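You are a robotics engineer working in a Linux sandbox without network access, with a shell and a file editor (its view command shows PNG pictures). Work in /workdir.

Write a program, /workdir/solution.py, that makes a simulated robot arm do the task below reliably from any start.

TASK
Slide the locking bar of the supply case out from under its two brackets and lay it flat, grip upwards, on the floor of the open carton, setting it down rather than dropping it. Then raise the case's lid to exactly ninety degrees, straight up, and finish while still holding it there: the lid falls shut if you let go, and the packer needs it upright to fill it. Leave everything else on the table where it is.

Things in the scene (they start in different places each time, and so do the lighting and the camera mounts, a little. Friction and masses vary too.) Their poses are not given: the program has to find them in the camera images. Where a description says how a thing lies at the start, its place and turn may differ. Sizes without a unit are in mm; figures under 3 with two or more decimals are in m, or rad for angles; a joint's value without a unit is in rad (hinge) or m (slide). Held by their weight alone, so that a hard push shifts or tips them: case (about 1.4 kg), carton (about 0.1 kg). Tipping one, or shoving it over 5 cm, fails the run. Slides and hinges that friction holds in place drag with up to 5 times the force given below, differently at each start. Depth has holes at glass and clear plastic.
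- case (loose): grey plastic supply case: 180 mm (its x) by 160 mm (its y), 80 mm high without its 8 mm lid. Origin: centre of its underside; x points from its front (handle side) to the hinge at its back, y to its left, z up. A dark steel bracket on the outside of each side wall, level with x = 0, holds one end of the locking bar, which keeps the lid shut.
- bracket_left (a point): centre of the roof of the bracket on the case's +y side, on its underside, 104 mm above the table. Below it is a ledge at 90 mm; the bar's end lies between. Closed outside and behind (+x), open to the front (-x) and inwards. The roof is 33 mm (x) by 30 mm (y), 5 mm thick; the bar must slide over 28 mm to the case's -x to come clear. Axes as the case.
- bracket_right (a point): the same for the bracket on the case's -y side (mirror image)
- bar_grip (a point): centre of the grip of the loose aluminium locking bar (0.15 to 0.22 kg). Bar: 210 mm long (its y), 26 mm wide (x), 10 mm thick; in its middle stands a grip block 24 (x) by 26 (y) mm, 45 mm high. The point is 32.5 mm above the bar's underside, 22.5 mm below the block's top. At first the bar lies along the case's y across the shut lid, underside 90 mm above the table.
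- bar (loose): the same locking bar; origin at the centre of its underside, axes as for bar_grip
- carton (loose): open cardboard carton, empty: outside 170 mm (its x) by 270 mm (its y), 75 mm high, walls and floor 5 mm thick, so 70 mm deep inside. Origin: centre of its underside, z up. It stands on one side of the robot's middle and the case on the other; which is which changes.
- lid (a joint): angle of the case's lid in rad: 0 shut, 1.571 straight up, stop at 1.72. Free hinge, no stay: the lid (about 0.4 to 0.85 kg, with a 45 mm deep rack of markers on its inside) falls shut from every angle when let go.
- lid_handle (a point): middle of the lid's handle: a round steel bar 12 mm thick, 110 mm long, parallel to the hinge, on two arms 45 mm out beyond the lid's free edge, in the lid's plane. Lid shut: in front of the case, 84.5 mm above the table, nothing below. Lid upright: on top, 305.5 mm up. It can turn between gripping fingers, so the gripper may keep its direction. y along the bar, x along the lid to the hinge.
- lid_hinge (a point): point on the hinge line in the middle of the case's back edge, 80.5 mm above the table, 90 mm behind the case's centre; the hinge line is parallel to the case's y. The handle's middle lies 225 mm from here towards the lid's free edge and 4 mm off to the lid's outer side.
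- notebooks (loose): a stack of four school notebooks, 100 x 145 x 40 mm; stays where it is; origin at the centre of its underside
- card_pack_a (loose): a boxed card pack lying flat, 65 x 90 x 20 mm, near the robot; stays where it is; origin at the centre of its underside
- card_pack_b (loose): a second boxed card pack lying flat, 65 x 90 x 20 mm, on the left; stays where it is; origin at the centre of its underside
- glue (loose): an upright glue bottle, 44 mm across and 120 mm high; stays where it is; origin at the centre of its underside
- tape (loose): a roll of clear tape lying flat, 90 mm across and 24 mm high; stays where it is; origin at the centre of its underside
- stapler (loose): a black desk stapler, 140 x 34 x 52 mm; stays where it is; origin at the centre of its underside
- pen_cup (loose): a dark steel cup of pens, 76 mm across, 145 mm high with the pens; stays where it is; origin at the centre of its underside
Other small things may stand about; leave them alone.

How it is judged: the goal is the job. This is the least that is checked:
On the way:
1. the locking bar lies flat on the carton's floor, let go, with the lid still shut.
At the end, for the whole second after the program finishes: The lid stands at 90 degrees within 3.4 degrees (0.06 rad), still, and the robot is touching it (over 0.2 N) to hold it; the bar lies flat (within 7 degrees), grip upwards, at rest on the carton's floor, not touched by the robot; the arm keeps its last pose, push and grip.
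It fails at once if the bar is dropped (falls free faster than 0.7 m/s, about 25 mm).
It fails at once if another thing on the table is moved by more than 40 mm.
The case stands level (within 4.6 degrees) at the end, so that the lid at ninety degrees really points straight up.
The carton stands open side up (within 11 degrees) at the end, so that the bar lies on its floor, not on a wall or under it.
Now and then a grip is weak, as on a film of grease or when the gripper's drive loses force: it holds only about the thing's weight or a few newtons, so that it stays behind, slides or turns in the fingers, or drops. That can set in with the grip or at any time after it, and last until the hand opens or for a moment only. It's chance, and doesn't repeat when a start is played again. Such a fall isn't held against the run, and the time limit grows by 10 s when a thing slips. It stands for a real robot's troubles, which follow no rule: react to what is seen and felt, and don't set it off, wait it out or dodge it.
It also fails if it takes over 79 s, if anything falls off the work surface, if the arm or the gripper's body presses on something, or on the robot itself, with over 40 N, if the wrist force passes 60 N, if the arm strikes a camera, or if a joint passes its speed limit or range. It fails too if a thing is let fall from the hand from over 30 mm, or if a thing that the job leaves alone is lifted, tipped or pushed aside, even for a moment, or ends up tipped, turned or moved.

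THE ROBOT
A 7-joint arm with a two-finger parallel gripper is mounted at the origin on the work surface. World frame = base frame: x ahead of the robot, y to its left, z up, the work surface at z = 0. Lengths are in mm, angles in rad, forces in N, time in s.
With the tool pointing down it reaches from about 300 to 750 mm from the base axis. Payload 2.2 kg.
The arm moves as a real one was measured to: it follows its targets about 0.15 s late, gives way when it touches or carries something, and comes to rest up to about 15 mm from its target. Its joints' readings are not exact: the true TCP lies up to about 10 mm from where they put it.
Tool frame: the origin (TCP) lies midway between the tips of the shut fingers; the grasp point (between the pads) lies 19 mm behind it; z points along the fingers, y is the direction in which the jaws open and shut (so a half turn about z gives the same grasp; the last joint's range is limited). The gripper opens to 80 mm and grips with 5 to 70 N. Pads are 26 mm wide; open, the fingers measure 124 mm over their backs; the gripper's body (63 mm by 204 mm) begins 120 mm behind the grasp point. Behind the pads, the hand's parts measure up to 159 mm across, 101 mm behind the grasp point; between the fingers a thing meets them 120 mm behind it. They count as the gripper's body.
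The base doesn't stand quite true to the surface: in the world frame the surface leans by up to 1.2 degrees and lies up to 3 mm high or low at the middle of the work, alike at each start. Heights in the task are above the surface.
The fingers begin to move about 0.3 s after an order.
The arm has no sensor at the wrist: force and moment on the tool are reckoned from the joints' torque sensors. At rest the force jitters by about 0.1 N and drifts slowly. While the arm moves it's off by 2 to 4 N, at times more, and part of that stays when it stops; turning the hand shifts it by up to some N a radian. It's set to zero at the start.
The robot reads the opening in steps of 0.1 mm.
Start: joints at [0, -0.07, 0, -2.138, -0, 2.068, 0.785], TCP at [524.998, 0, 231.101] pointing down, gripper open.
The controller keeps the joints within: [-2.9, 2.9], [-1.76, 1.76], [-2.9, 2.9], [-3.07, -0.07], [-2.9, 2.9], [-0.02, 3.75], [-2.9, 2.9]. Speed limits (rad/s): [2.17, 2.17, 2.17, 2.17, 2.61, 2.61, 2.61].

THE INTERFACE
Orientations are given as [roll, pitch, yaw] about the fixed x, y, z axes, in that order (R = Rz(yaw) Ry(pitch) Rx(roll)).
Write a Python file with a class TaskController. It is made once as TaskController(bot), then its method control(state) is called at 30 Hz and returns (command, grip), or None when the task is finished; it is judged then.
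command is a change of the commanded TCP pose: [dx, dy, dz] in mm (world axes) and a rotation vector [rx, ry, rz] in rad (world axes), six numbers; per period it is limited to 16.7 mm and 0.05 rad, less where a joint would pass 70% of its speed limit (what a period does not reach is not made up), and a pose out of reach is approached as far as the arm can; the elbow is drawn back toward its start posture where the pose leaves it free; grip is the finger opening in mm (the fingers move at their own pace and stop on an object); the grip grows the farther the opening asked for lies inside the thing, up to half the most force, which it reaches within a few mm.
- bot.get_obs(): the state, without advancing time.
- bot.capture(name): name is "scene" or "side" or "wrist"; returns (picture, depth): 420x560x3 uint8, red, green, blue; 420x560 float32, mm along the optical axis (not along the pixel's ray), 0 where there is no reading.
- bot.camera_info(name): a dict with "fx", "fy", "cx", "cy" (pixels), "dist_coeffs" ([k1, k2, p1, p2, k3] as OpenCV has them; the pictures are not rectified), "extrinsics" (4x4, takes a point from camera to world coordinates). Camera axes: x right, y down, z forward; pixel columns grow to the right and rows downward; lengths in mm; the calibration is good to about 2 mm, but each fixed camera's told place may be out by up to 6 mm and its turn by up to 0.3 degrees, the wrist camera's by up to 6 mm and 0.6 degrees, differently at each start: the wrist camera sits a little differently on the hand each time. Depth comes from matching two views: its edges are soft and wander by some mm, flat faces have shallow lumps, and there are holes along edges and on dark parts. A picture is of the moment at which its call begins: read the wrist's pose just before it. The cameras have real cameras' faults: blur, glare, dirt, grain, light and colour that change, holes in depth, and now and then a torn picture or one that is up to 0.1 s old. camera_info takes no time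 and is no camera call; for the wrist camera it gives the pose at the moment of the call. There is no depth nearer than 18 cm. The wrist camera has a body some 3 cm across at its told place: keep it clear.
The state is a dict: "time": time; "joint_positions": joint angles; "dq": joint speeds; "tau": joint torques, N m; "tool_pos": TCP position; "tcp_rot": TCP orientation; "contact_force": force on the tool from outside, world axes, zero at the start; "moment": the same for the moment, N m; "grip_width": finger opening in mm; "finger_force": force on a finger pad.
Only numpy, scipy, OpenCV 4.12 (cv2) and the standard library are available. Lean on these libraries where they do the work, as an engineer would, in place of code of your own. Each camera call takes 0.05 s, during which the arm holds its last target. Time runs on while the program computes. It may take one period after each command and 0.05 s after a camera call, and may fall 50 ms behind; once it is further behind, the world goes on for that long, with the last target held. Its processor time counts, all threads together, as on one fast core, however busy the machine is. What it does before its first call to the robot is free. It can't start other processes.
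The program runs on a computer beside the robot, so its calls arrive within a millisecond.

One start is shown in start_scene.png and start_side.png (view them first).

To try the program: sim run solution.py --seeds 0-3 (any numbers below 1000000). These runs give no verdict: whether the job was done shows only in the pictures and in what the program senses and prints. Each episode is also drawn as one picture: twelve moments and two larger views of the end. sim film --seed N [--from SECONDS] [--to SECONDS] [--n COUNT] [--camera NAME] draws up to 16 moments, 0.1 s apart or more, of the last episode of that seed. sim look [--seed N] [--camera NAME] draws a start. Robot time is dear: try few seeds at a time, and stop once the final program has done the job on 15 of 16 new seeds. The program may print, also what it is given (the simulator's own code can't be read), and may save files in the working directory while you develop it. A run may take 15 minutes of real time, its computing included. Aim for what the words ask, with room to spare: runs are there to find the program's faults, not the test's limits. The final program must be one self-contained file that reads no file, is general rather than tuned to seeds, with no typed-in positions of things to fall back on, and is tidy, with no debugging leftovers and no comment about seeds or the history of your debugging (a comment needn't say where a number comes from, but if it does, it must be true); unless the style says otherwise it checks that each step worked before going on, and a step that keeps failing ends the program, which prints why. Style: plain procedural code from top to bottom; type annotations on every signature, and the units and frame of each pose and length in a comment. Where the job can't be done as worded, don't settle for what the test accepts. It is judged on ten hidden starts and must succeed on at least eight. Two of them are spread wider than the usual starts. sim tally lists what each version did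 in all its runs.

View /workdir/start_scene.png

View /workdir/start_side.png

```bash
cd /workdir; ls -la; sim --help; sim run --help; sim look --help; sim film --help; nproc; python3 -V; python3 -c "import matplotlib"
```

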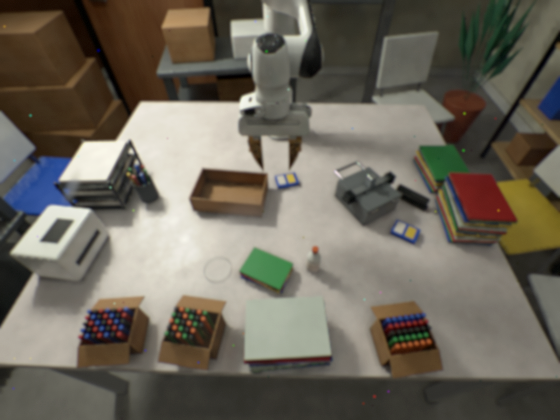

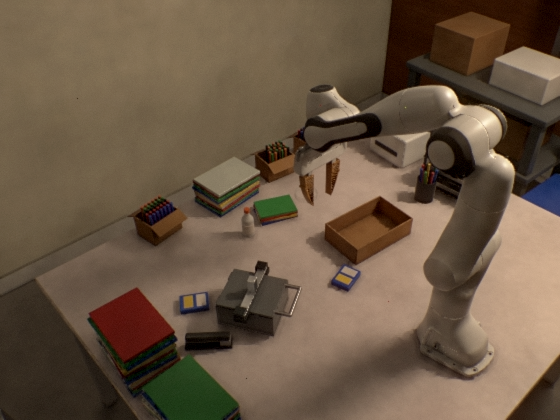

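```text
total 612
drwxr-xr-x  3 agent agent   4096 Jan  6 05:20 .
drwxr-xr-x 23 root  root    4096 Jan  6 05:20 ..
drwxr-xr-x  2 agent agent   4096 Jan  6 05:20 pics
-rw-r--r--  1 agent agent 281684 Jan  1  1970 start_scene.png
-rw-r--r--  1 agent agent 327982 Jan  1  1970 start_side.png
usage: sim [-h] {run,look,film,tally} ...

positional arguments:
  {run,look,film,tally}

options:
  -h, --help            show this help message and exit
usage: sim run [-h] [--seeds SEEDS] [--film] program

positional arguments:
  program

options:
  -h, --help     show this help message and exit
  --seeds SEEDS
  --film
usage: sim look [-h] [--seed SEED] [--camera CAMERA]

options:
  -h, --help       show this help message and exit
  --seed SEED
  --camera CAMERA
usage: sim film [-h] [--seed SEED] [--from START] [--to STOP] [--n N]
                [--camera CAMERA]

options:
  -h, --help       show this help message and exit
  --seed SEED
  --from START
  --to STOP
  --n N
  --camera CAMERA
4
Python 3.13.15
Traceback (most recent call last):
  File "<string>", line 1, in <module>
    import matplotlib
ModuleNotFoundError: No module named 'matplotlib'
```

```bash
cd /workdir; mkdir -p d; cat > cap.py <<'E'
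import numpy as np, pickle, time, os
class TaskController:
    def __init__(s, bot):
        s.bot=bot
    def control(s, st):
        b=s.bot; out={'st':st}
        for n in ('scene','side','wrist'):
            out[n]=[(b.camera_info(n),)+tuple(b.capture(n)) for _ in range(3)]
        k=len([f for f in os.listdir('/workdir/d') if f.startswith('c')])
        pickle.dump(out,open(f'/workdir/d/c{k}_{os.getpid()}.pkl','wb'))
        print(st)
        for n in ('scene','side','wrist'): print(n,out[n][0][0])
        return None
E
time sim run cap.py --seeds 0-0; ls d pics
```

```text
seed 0: ran (1.75 s)
  peaks (forces smoothed over 0.04 s; joint_speed as a share of its limit): {'wrist_N': 0.04, 'joint_speed': 0.0}
  printed:
    {'time': 0.0, 'joint_positions': array([-1.33838514e-05, -6.78200621e-02,  2.59283944e-05, -2.13808619e+00,
           -2.17795112e-07,  2.06797124e+00,  7.85025691e-01]), 'dq': array([-1.38247877e-03, -9.37273312e-05, -9.98843636e-04,  6.45260875e-04,
            6.57581548e-04,  2.64497323e-03,  2.04370418e-04]), 'tau': array([-3.02260602e-02, -2.86400688e+01, -1.66265808e-02,  2.29544397e+01,
            5.57203196e-01,  2.43477458e+00, -1.52796719e-02]), 'tool_pos': array([5.24782185e+02, 6.32000854e-03, 2.29864103e+02]), 'tcp_rot': array([ 3.14159065e+00,  2.29487996e-03, -1.31063489e-05]), 'contact_force': array([0., 0., 0.]), 'moment': array([-0.00146942, -0.00095048, -0.00221025]), 'finger_force': 0.0, 'grip_width': 80.514}
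    scene {'fx': 293.0, 'fy': 293.0, 'cx': 283.25, 'cy': 209.5, 'dist_coeffs': array([-0.0212,  0.    ,  0.    ,  0.    ,  0.    ]), 'extrinsics': array([[-3.85525540e-02,  7.90711465e-01, -6.10973878e-01,
             1.20549905e+03],
           [ 9.99243805e-01,  3.35972679e-02, -1.95714683e-02,
             5.22048037e+01],
           [ 5.05166869e-03, -6.11266393e-01, -7.91408793e-01,
             8.90953645e+02],
           [ 0.00000000e+00,  0.00000000e+00,  0.00000000e+00,
             1.00000000e+00]])}
    side {'fx': 532.7, 'fy': 532.7, 'cx': 292.79999999999995, 'cy': 218.60000000000002, 'dist_coeffs': array([-0.0148,  0.    ,  0.    ,  0.    ,  0.    ]), 'extrinsics': array([[-6.79605648e-01, -4.73950345e-01,  5.59917167e-01,
            -4.42279450e+02],
           [-7.33545457e-01,  4.31910613e-01, -5.24751641e-01,
             9.93881488e+02],
           [ 6.87205431e-03, -7.67348873e-01, -6.41193014e-01,
             1.27832003e+03],
           [ 0.00000000e+00,  0.00000000e+00,  0.00000000e+00,
             1.00000000e+00]])}
    wrist {'fx': 292.0166666666667, 'fy': 296.15833333333336, 'cx': 279.5, 'cy': 209.5, 'dist_coeffs': array([-0.0428, -0.001 ,  0.    ,  0.    ,  0.    ]), 'extrinsics': array([[ 9.90155732e-05, -9.72975956e-01, -2.30906430e-01,
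             5.93177418e+02],
           [-9.99999959e-01, -3.42554460e-05, -2.84469530e-04,
            -5.47625451e-01],
           [ 2.68872211e-04,  2.30906449e-01, -9.72975919e-01,
             4.15639224e+02],
           [ 0.00000000e+00,  0.00000000e+00,  0.00000000e+00,
             1.00000000e+00]])}
1 run
d:
c0_872.pkl

pics:

real	0m4.803s
user	0m0.017s
sys	0m0.009s
```

```bash
cd /workdir; sed -i '/print/d' cap.py; sim run cap.py --seeds 1-11 | tail -3; ls d pics; cat > m.py <<'E'
import pickle,glob,cv2,numpy as np,os
fs=sorted(glob.glob('d/c*.pkl'),key=os.path.getmtime)
D=[pickle.load(open(f,'rb')) for f in fs]
for n in('scene','side'):
    im=[d[n][0][1][...,::-1] for d in D]
    cv2.imwrite(f'{n}_all.png',np.vstack([np.hstack(im[i:i+3]) for i in range(0,12,3)]))
d=D[0]
cv2.imwrite('dep.png',np.vstack([np.hstack([d[n][0][1][...,::-1],cv2.applyColorMap(np.uint8(d[n][0][2]%256),cv2.COLORMAP_JET)]) for n in('scene','side','wrist')]))
E
python3 m.py
```

View /workdir/side_all.png

View /workdir/dep.png

```text
seed 11: ran (1.75 s)
  peaks (forces smoothed over 0.04 s; joint_speed as a share of its limit): {'wrist_N': 0.04, 'joint_speed': 0.0}
11 run
d:
c0_872.pkl
c10_5055.pkl
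c11_5052.pkl
c1_1386.pkl
c2_1387.pkl
c3_1388.pkl
c4_1390.pkl
c5_3245.pkl
c6_3248.pkl
c7_3254.pkl
c8_3251.pkl
c9_5058.pkl

pics:
```

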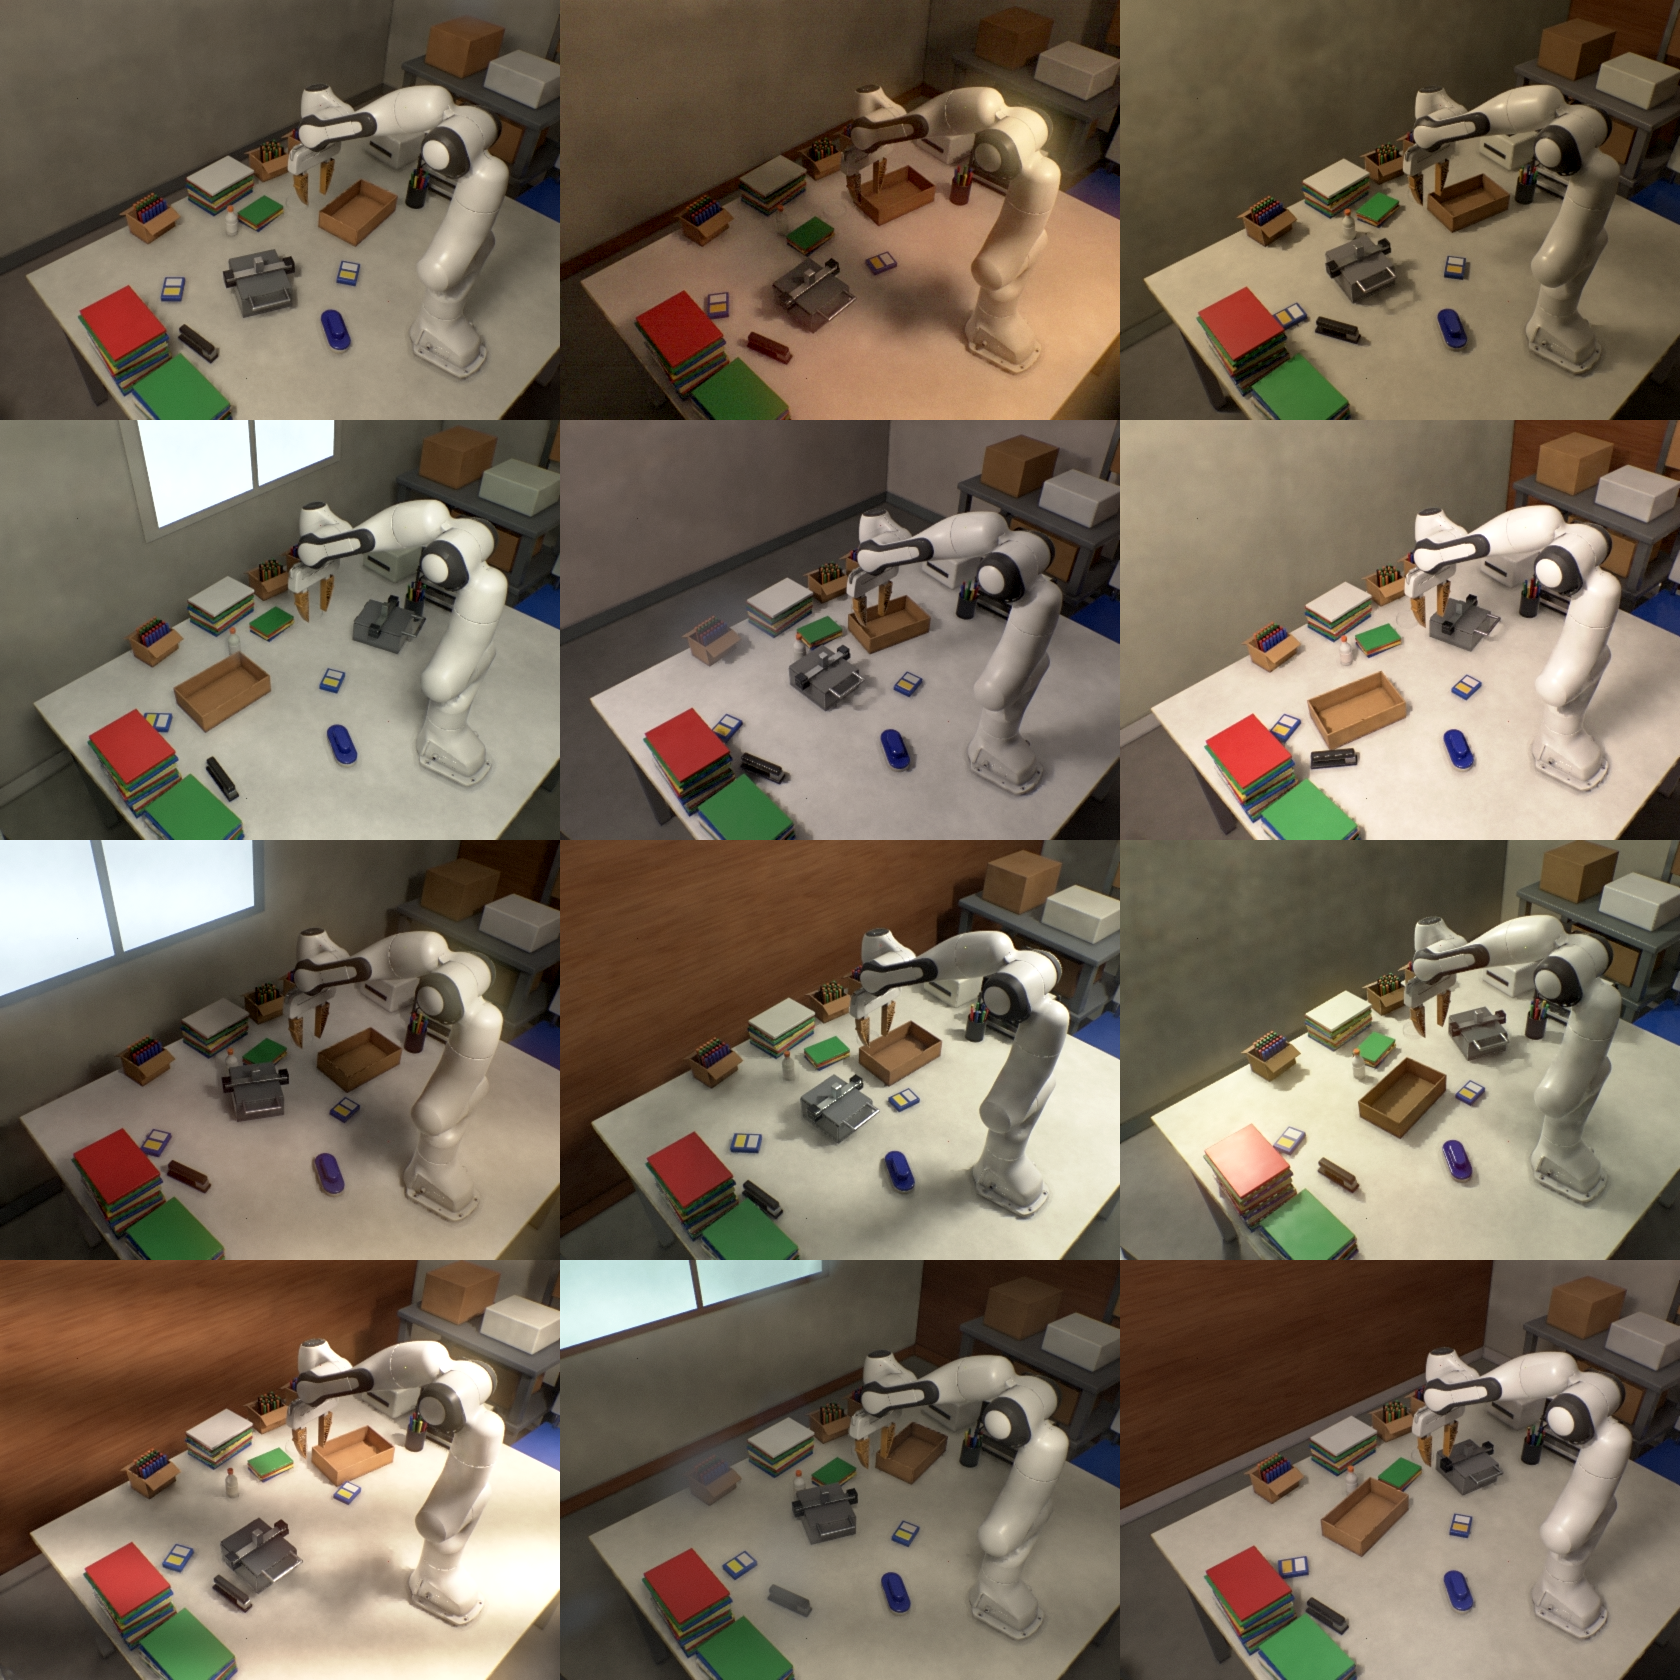

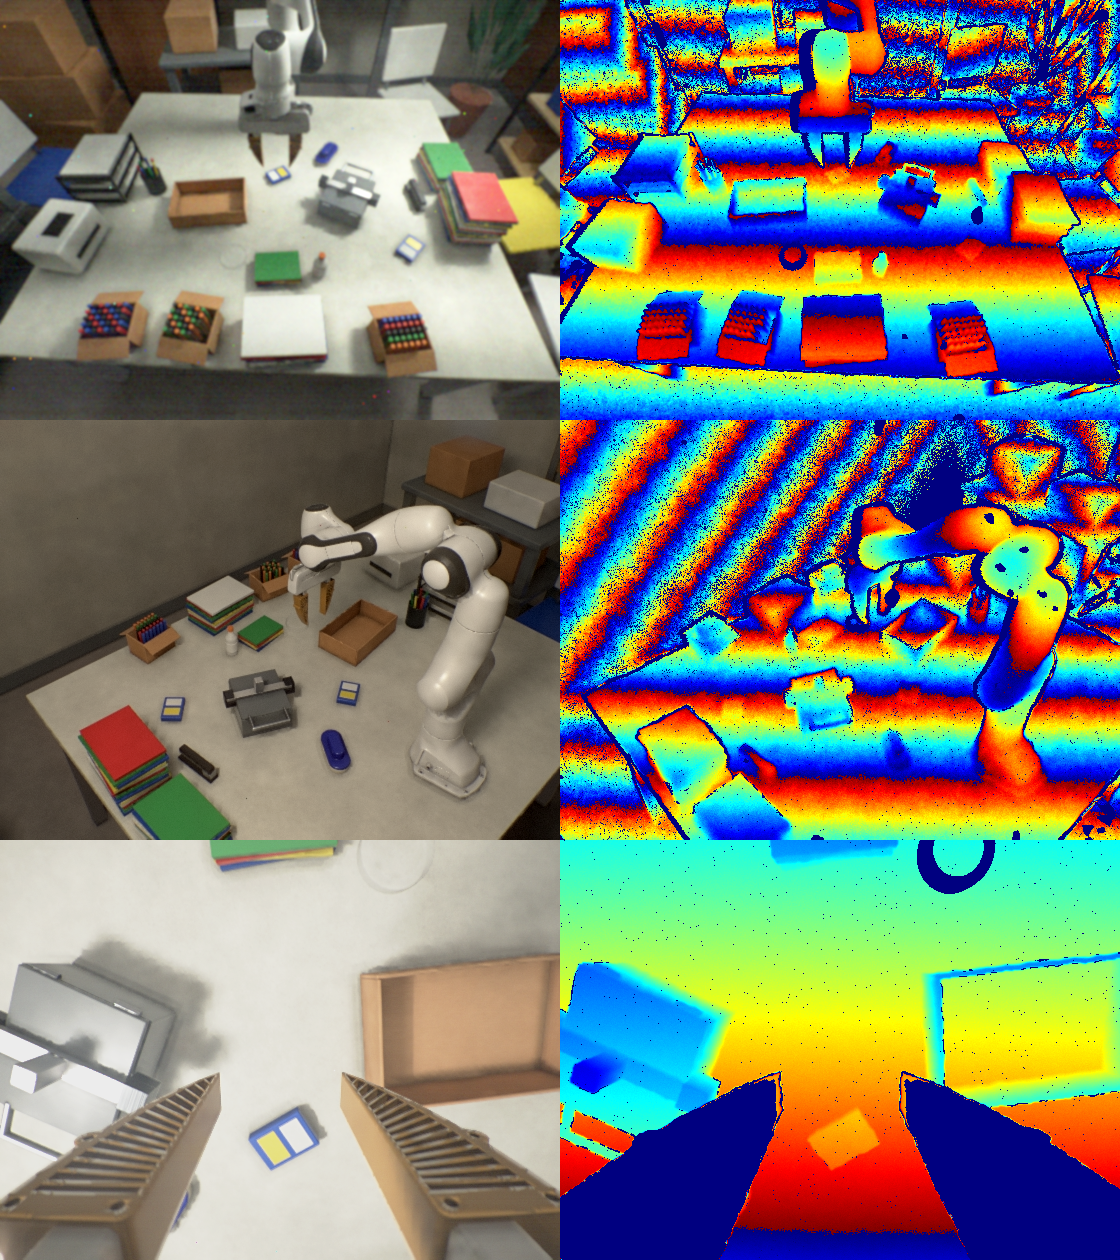

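```bash
cd /workdir; cat > h.py <<'E'
import pickle,glob,cv2,numpy as np,os
from scipy.spatial.transform import Rotation as Ro
np.set_printoptions(precision=3,suppress=True,linewidth=150)
fs=sorted(glob.glob('d/c*.pkl'),key=os.path.getmtime)
D=[pickle.load(open(f,'rb')) for f in fs]
def cloud(info,dep,world=True):
    K=np.array([[info['fx'],0,info['cx']],[0,info['fy'],info['cy']],[0,0,1]])
    v,u=np.nonzero(dep>0)
    r=cv2.undistortPoints(np.stack([u,v],1).astype(np.float32)[:,None],K,info['dist_coeffs'])[:,0]
    p=np.c_[r,np.ones(len(r))]*dep[v,u][:,None]
    T=info['extrinsics']; return p@T[:3,:3].T+T[:3,3]
def plane(p):
    p=p[(p[:,0]>200)&(p[:,0]<800)&(abs(p[:,1])<450)&(abs(p[:,2])<30)]
    A=np.c_[(p[:,0]-500)/1000,p[:,1]/1000,np.ones(len(p))];k=np.ones(len(p),bool)
    for t in(10,6,4,3,3):
        c=np.linalg.lstsq(A[k],p[k,2],rcond=None)[0];k=abs(A@c-p[:,2])<t
    return c,np.std((A@c-p[:,2])[k])
if __name__=='__main__':
  ims=[]
  for d in D:
    row=[];H=np.full((200,300),-1.)
    for n in('scene','side','wrist'):
        i,_,dep=d[n][0];p=cloud(i,dep);c,s=plane(p);row+=[c,round(s,2)]
        if n=='wrist':continue
        h=p[:,2]-c[0]*(p[:,0]-500)/1000-c[1]*p[:,1]/1000-c[2]
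        ix=((p[:,0]-100)/4).astype(int);iy=((p[:,1]+600)/4).astype(int);k=(ix>=0)&(ix<200)&(iy>=0)&(iy<300)&(h<200)
        np.maximum.at(H,(ix[k],iy[k]),np.maximum(h[k],0))
    im=cv2.applyColorMap(np.uint8(np.clip(H*1.6,0,255)),cv2.COLORMAP_TURBO);im[H<0]=0;ims.append(cv2.resize(im,None,fx=2,fy=2,interpolation=0))
    st=d['st'];T=np.eye(4);T[:3,:3]=Ro.from_euler('xyz',st['tcp_rot']).as_matrix();T[:3,3]=st['tool_pos']
    i,_,dep=d['wrist'][0];X=np.linalg.inv(T)@i['extrinsics']
    p=(cloud(i,dep)-T[:3,3])@T[:3,:3];p=p[p[:,2]<20]
    print(*row,X[:3,3],Ro.from_matrix(X[:3,:3]).as_rotvec(),len(p))
  cv2.imwrite('hm.png',np.vstack([np.hstack(ims[i:i+3]) for i in range(0,12,3)]))
  ims=[]
  for d in D:
    i,c,dep=d['wrist'][0]
    a=c[215:305,190:370,::-1];b=cv2.applyColorMap(np.uint8(np.clip((dep[215:305,190:370]-170)*5,0,255)),cv2.COLORMAP_TURBO)
    ims.append(cv2.resize(np.vstack([a,b]),None,fx=2.5,fy=2.5,interpolation=0))
  cv2.imwrite('tips.png',np.vstack([np.hstack(ims[i:i+4]) for i in range(0,12,4)]))
E
python3 h.py
```

View /workdir/hm.png

View /workdir/tips.png

```text
[4.599 2.601 2.445] 1.64 [  7.512  -0.348 -13.706] 1.7 [27.568 -6.631  0.546] 0.88 [  67.969    0.553 -185.932] [-0.181 -0.181  1.563] 559
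[ 7.484 -0.779 -0.095] 1.65 [11.966  0.27  -7.099] 1.68 [ 30.138 -15.546  -5.902] 1.22 [  67.962    0.565 -185.935] [-0.181 -0.181  1.563] 764
[10.466 -3.086 -3.943] 1.64 [11.972 -6.768  2.823] 1.69 [ 27.279 -11.182   2.989] 0.92 [  67.962    0.552 -185.938] [-0.181 -0.181  1.563] 514
[11.511  4.005 -5.189] 1.63 [17.124  1.075 -4.547] 1.68 [ 27.872 -11.183   1.494] 0.88 [  67.965    0.556 -185.947] [-0.181 -0.181  1.563] 535
[ 9.533  2.963 -5.251] 1.64 [13.852  1.211 -1.13 ] 1.68 [ 32.686 -21.222  -0.757] 1.16 [  67.957    0.573 -185.939] [-0.181 -0.181  1.563] 676
[ 6.538 -0.934 -2.088] 1.64 [15.636  3.757  0.521] 1.71 [ 29.81  -14.514  -1.563] 0.88 [  67.97     0.56  -185.948] [-0.181 -0.181  1.563] 645
[ 9.288 -1.239 -3.061] 1.62 [14.091 -2.061  4.351] 1.7 [ 26.055 -11.805   4.751] 0.88 [  67.964    0.544 -185.93 ] [-0.181 -0.181  1.563] 378
[11.817 -5.349 -7.759] 1.64 [ 8.307 -5.19   0.526] 1.69 [ 28.227 -20.258   1.776] 0.89 [  67.954    0.538 -185.93 ] [-0.181 -0.181  1.563] 537
[5.034 0.934 0.049] 1.63 [11.883  0.003 -4.76 ] 1.69 [ 23.579 -16.33    2.362] 0.86 [  67.972    0.552 -185.966] [-0.181 -0.181  1.563] 489
[ 7.147 -1.962 -3.444] 1.64 [ 9.732 -0.65   1.505] 1.69 [ 28.37  -24.136   1.015] 0.91 [  67.969    0.559 -185.963] [-0.181 -0.181  1.563] 634
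[13.623 -0.43  -3.036] 1.63 [  9.844   0.67  -10.379] 1.7 [29.979 -9.573 -3.555] 0.87 [  67.962    0.555 -185.944] [-0.181 -0.181  1.563] 707
[11.47   5.125 -4.01 ] 1.64 [ 14.963   3.29  -14.283] 1.7 [ 39.992 -13.573   1.026] 1.28 [  67.96     0.583 -185.906] [-0.181 -0.181  1.563] 524
```

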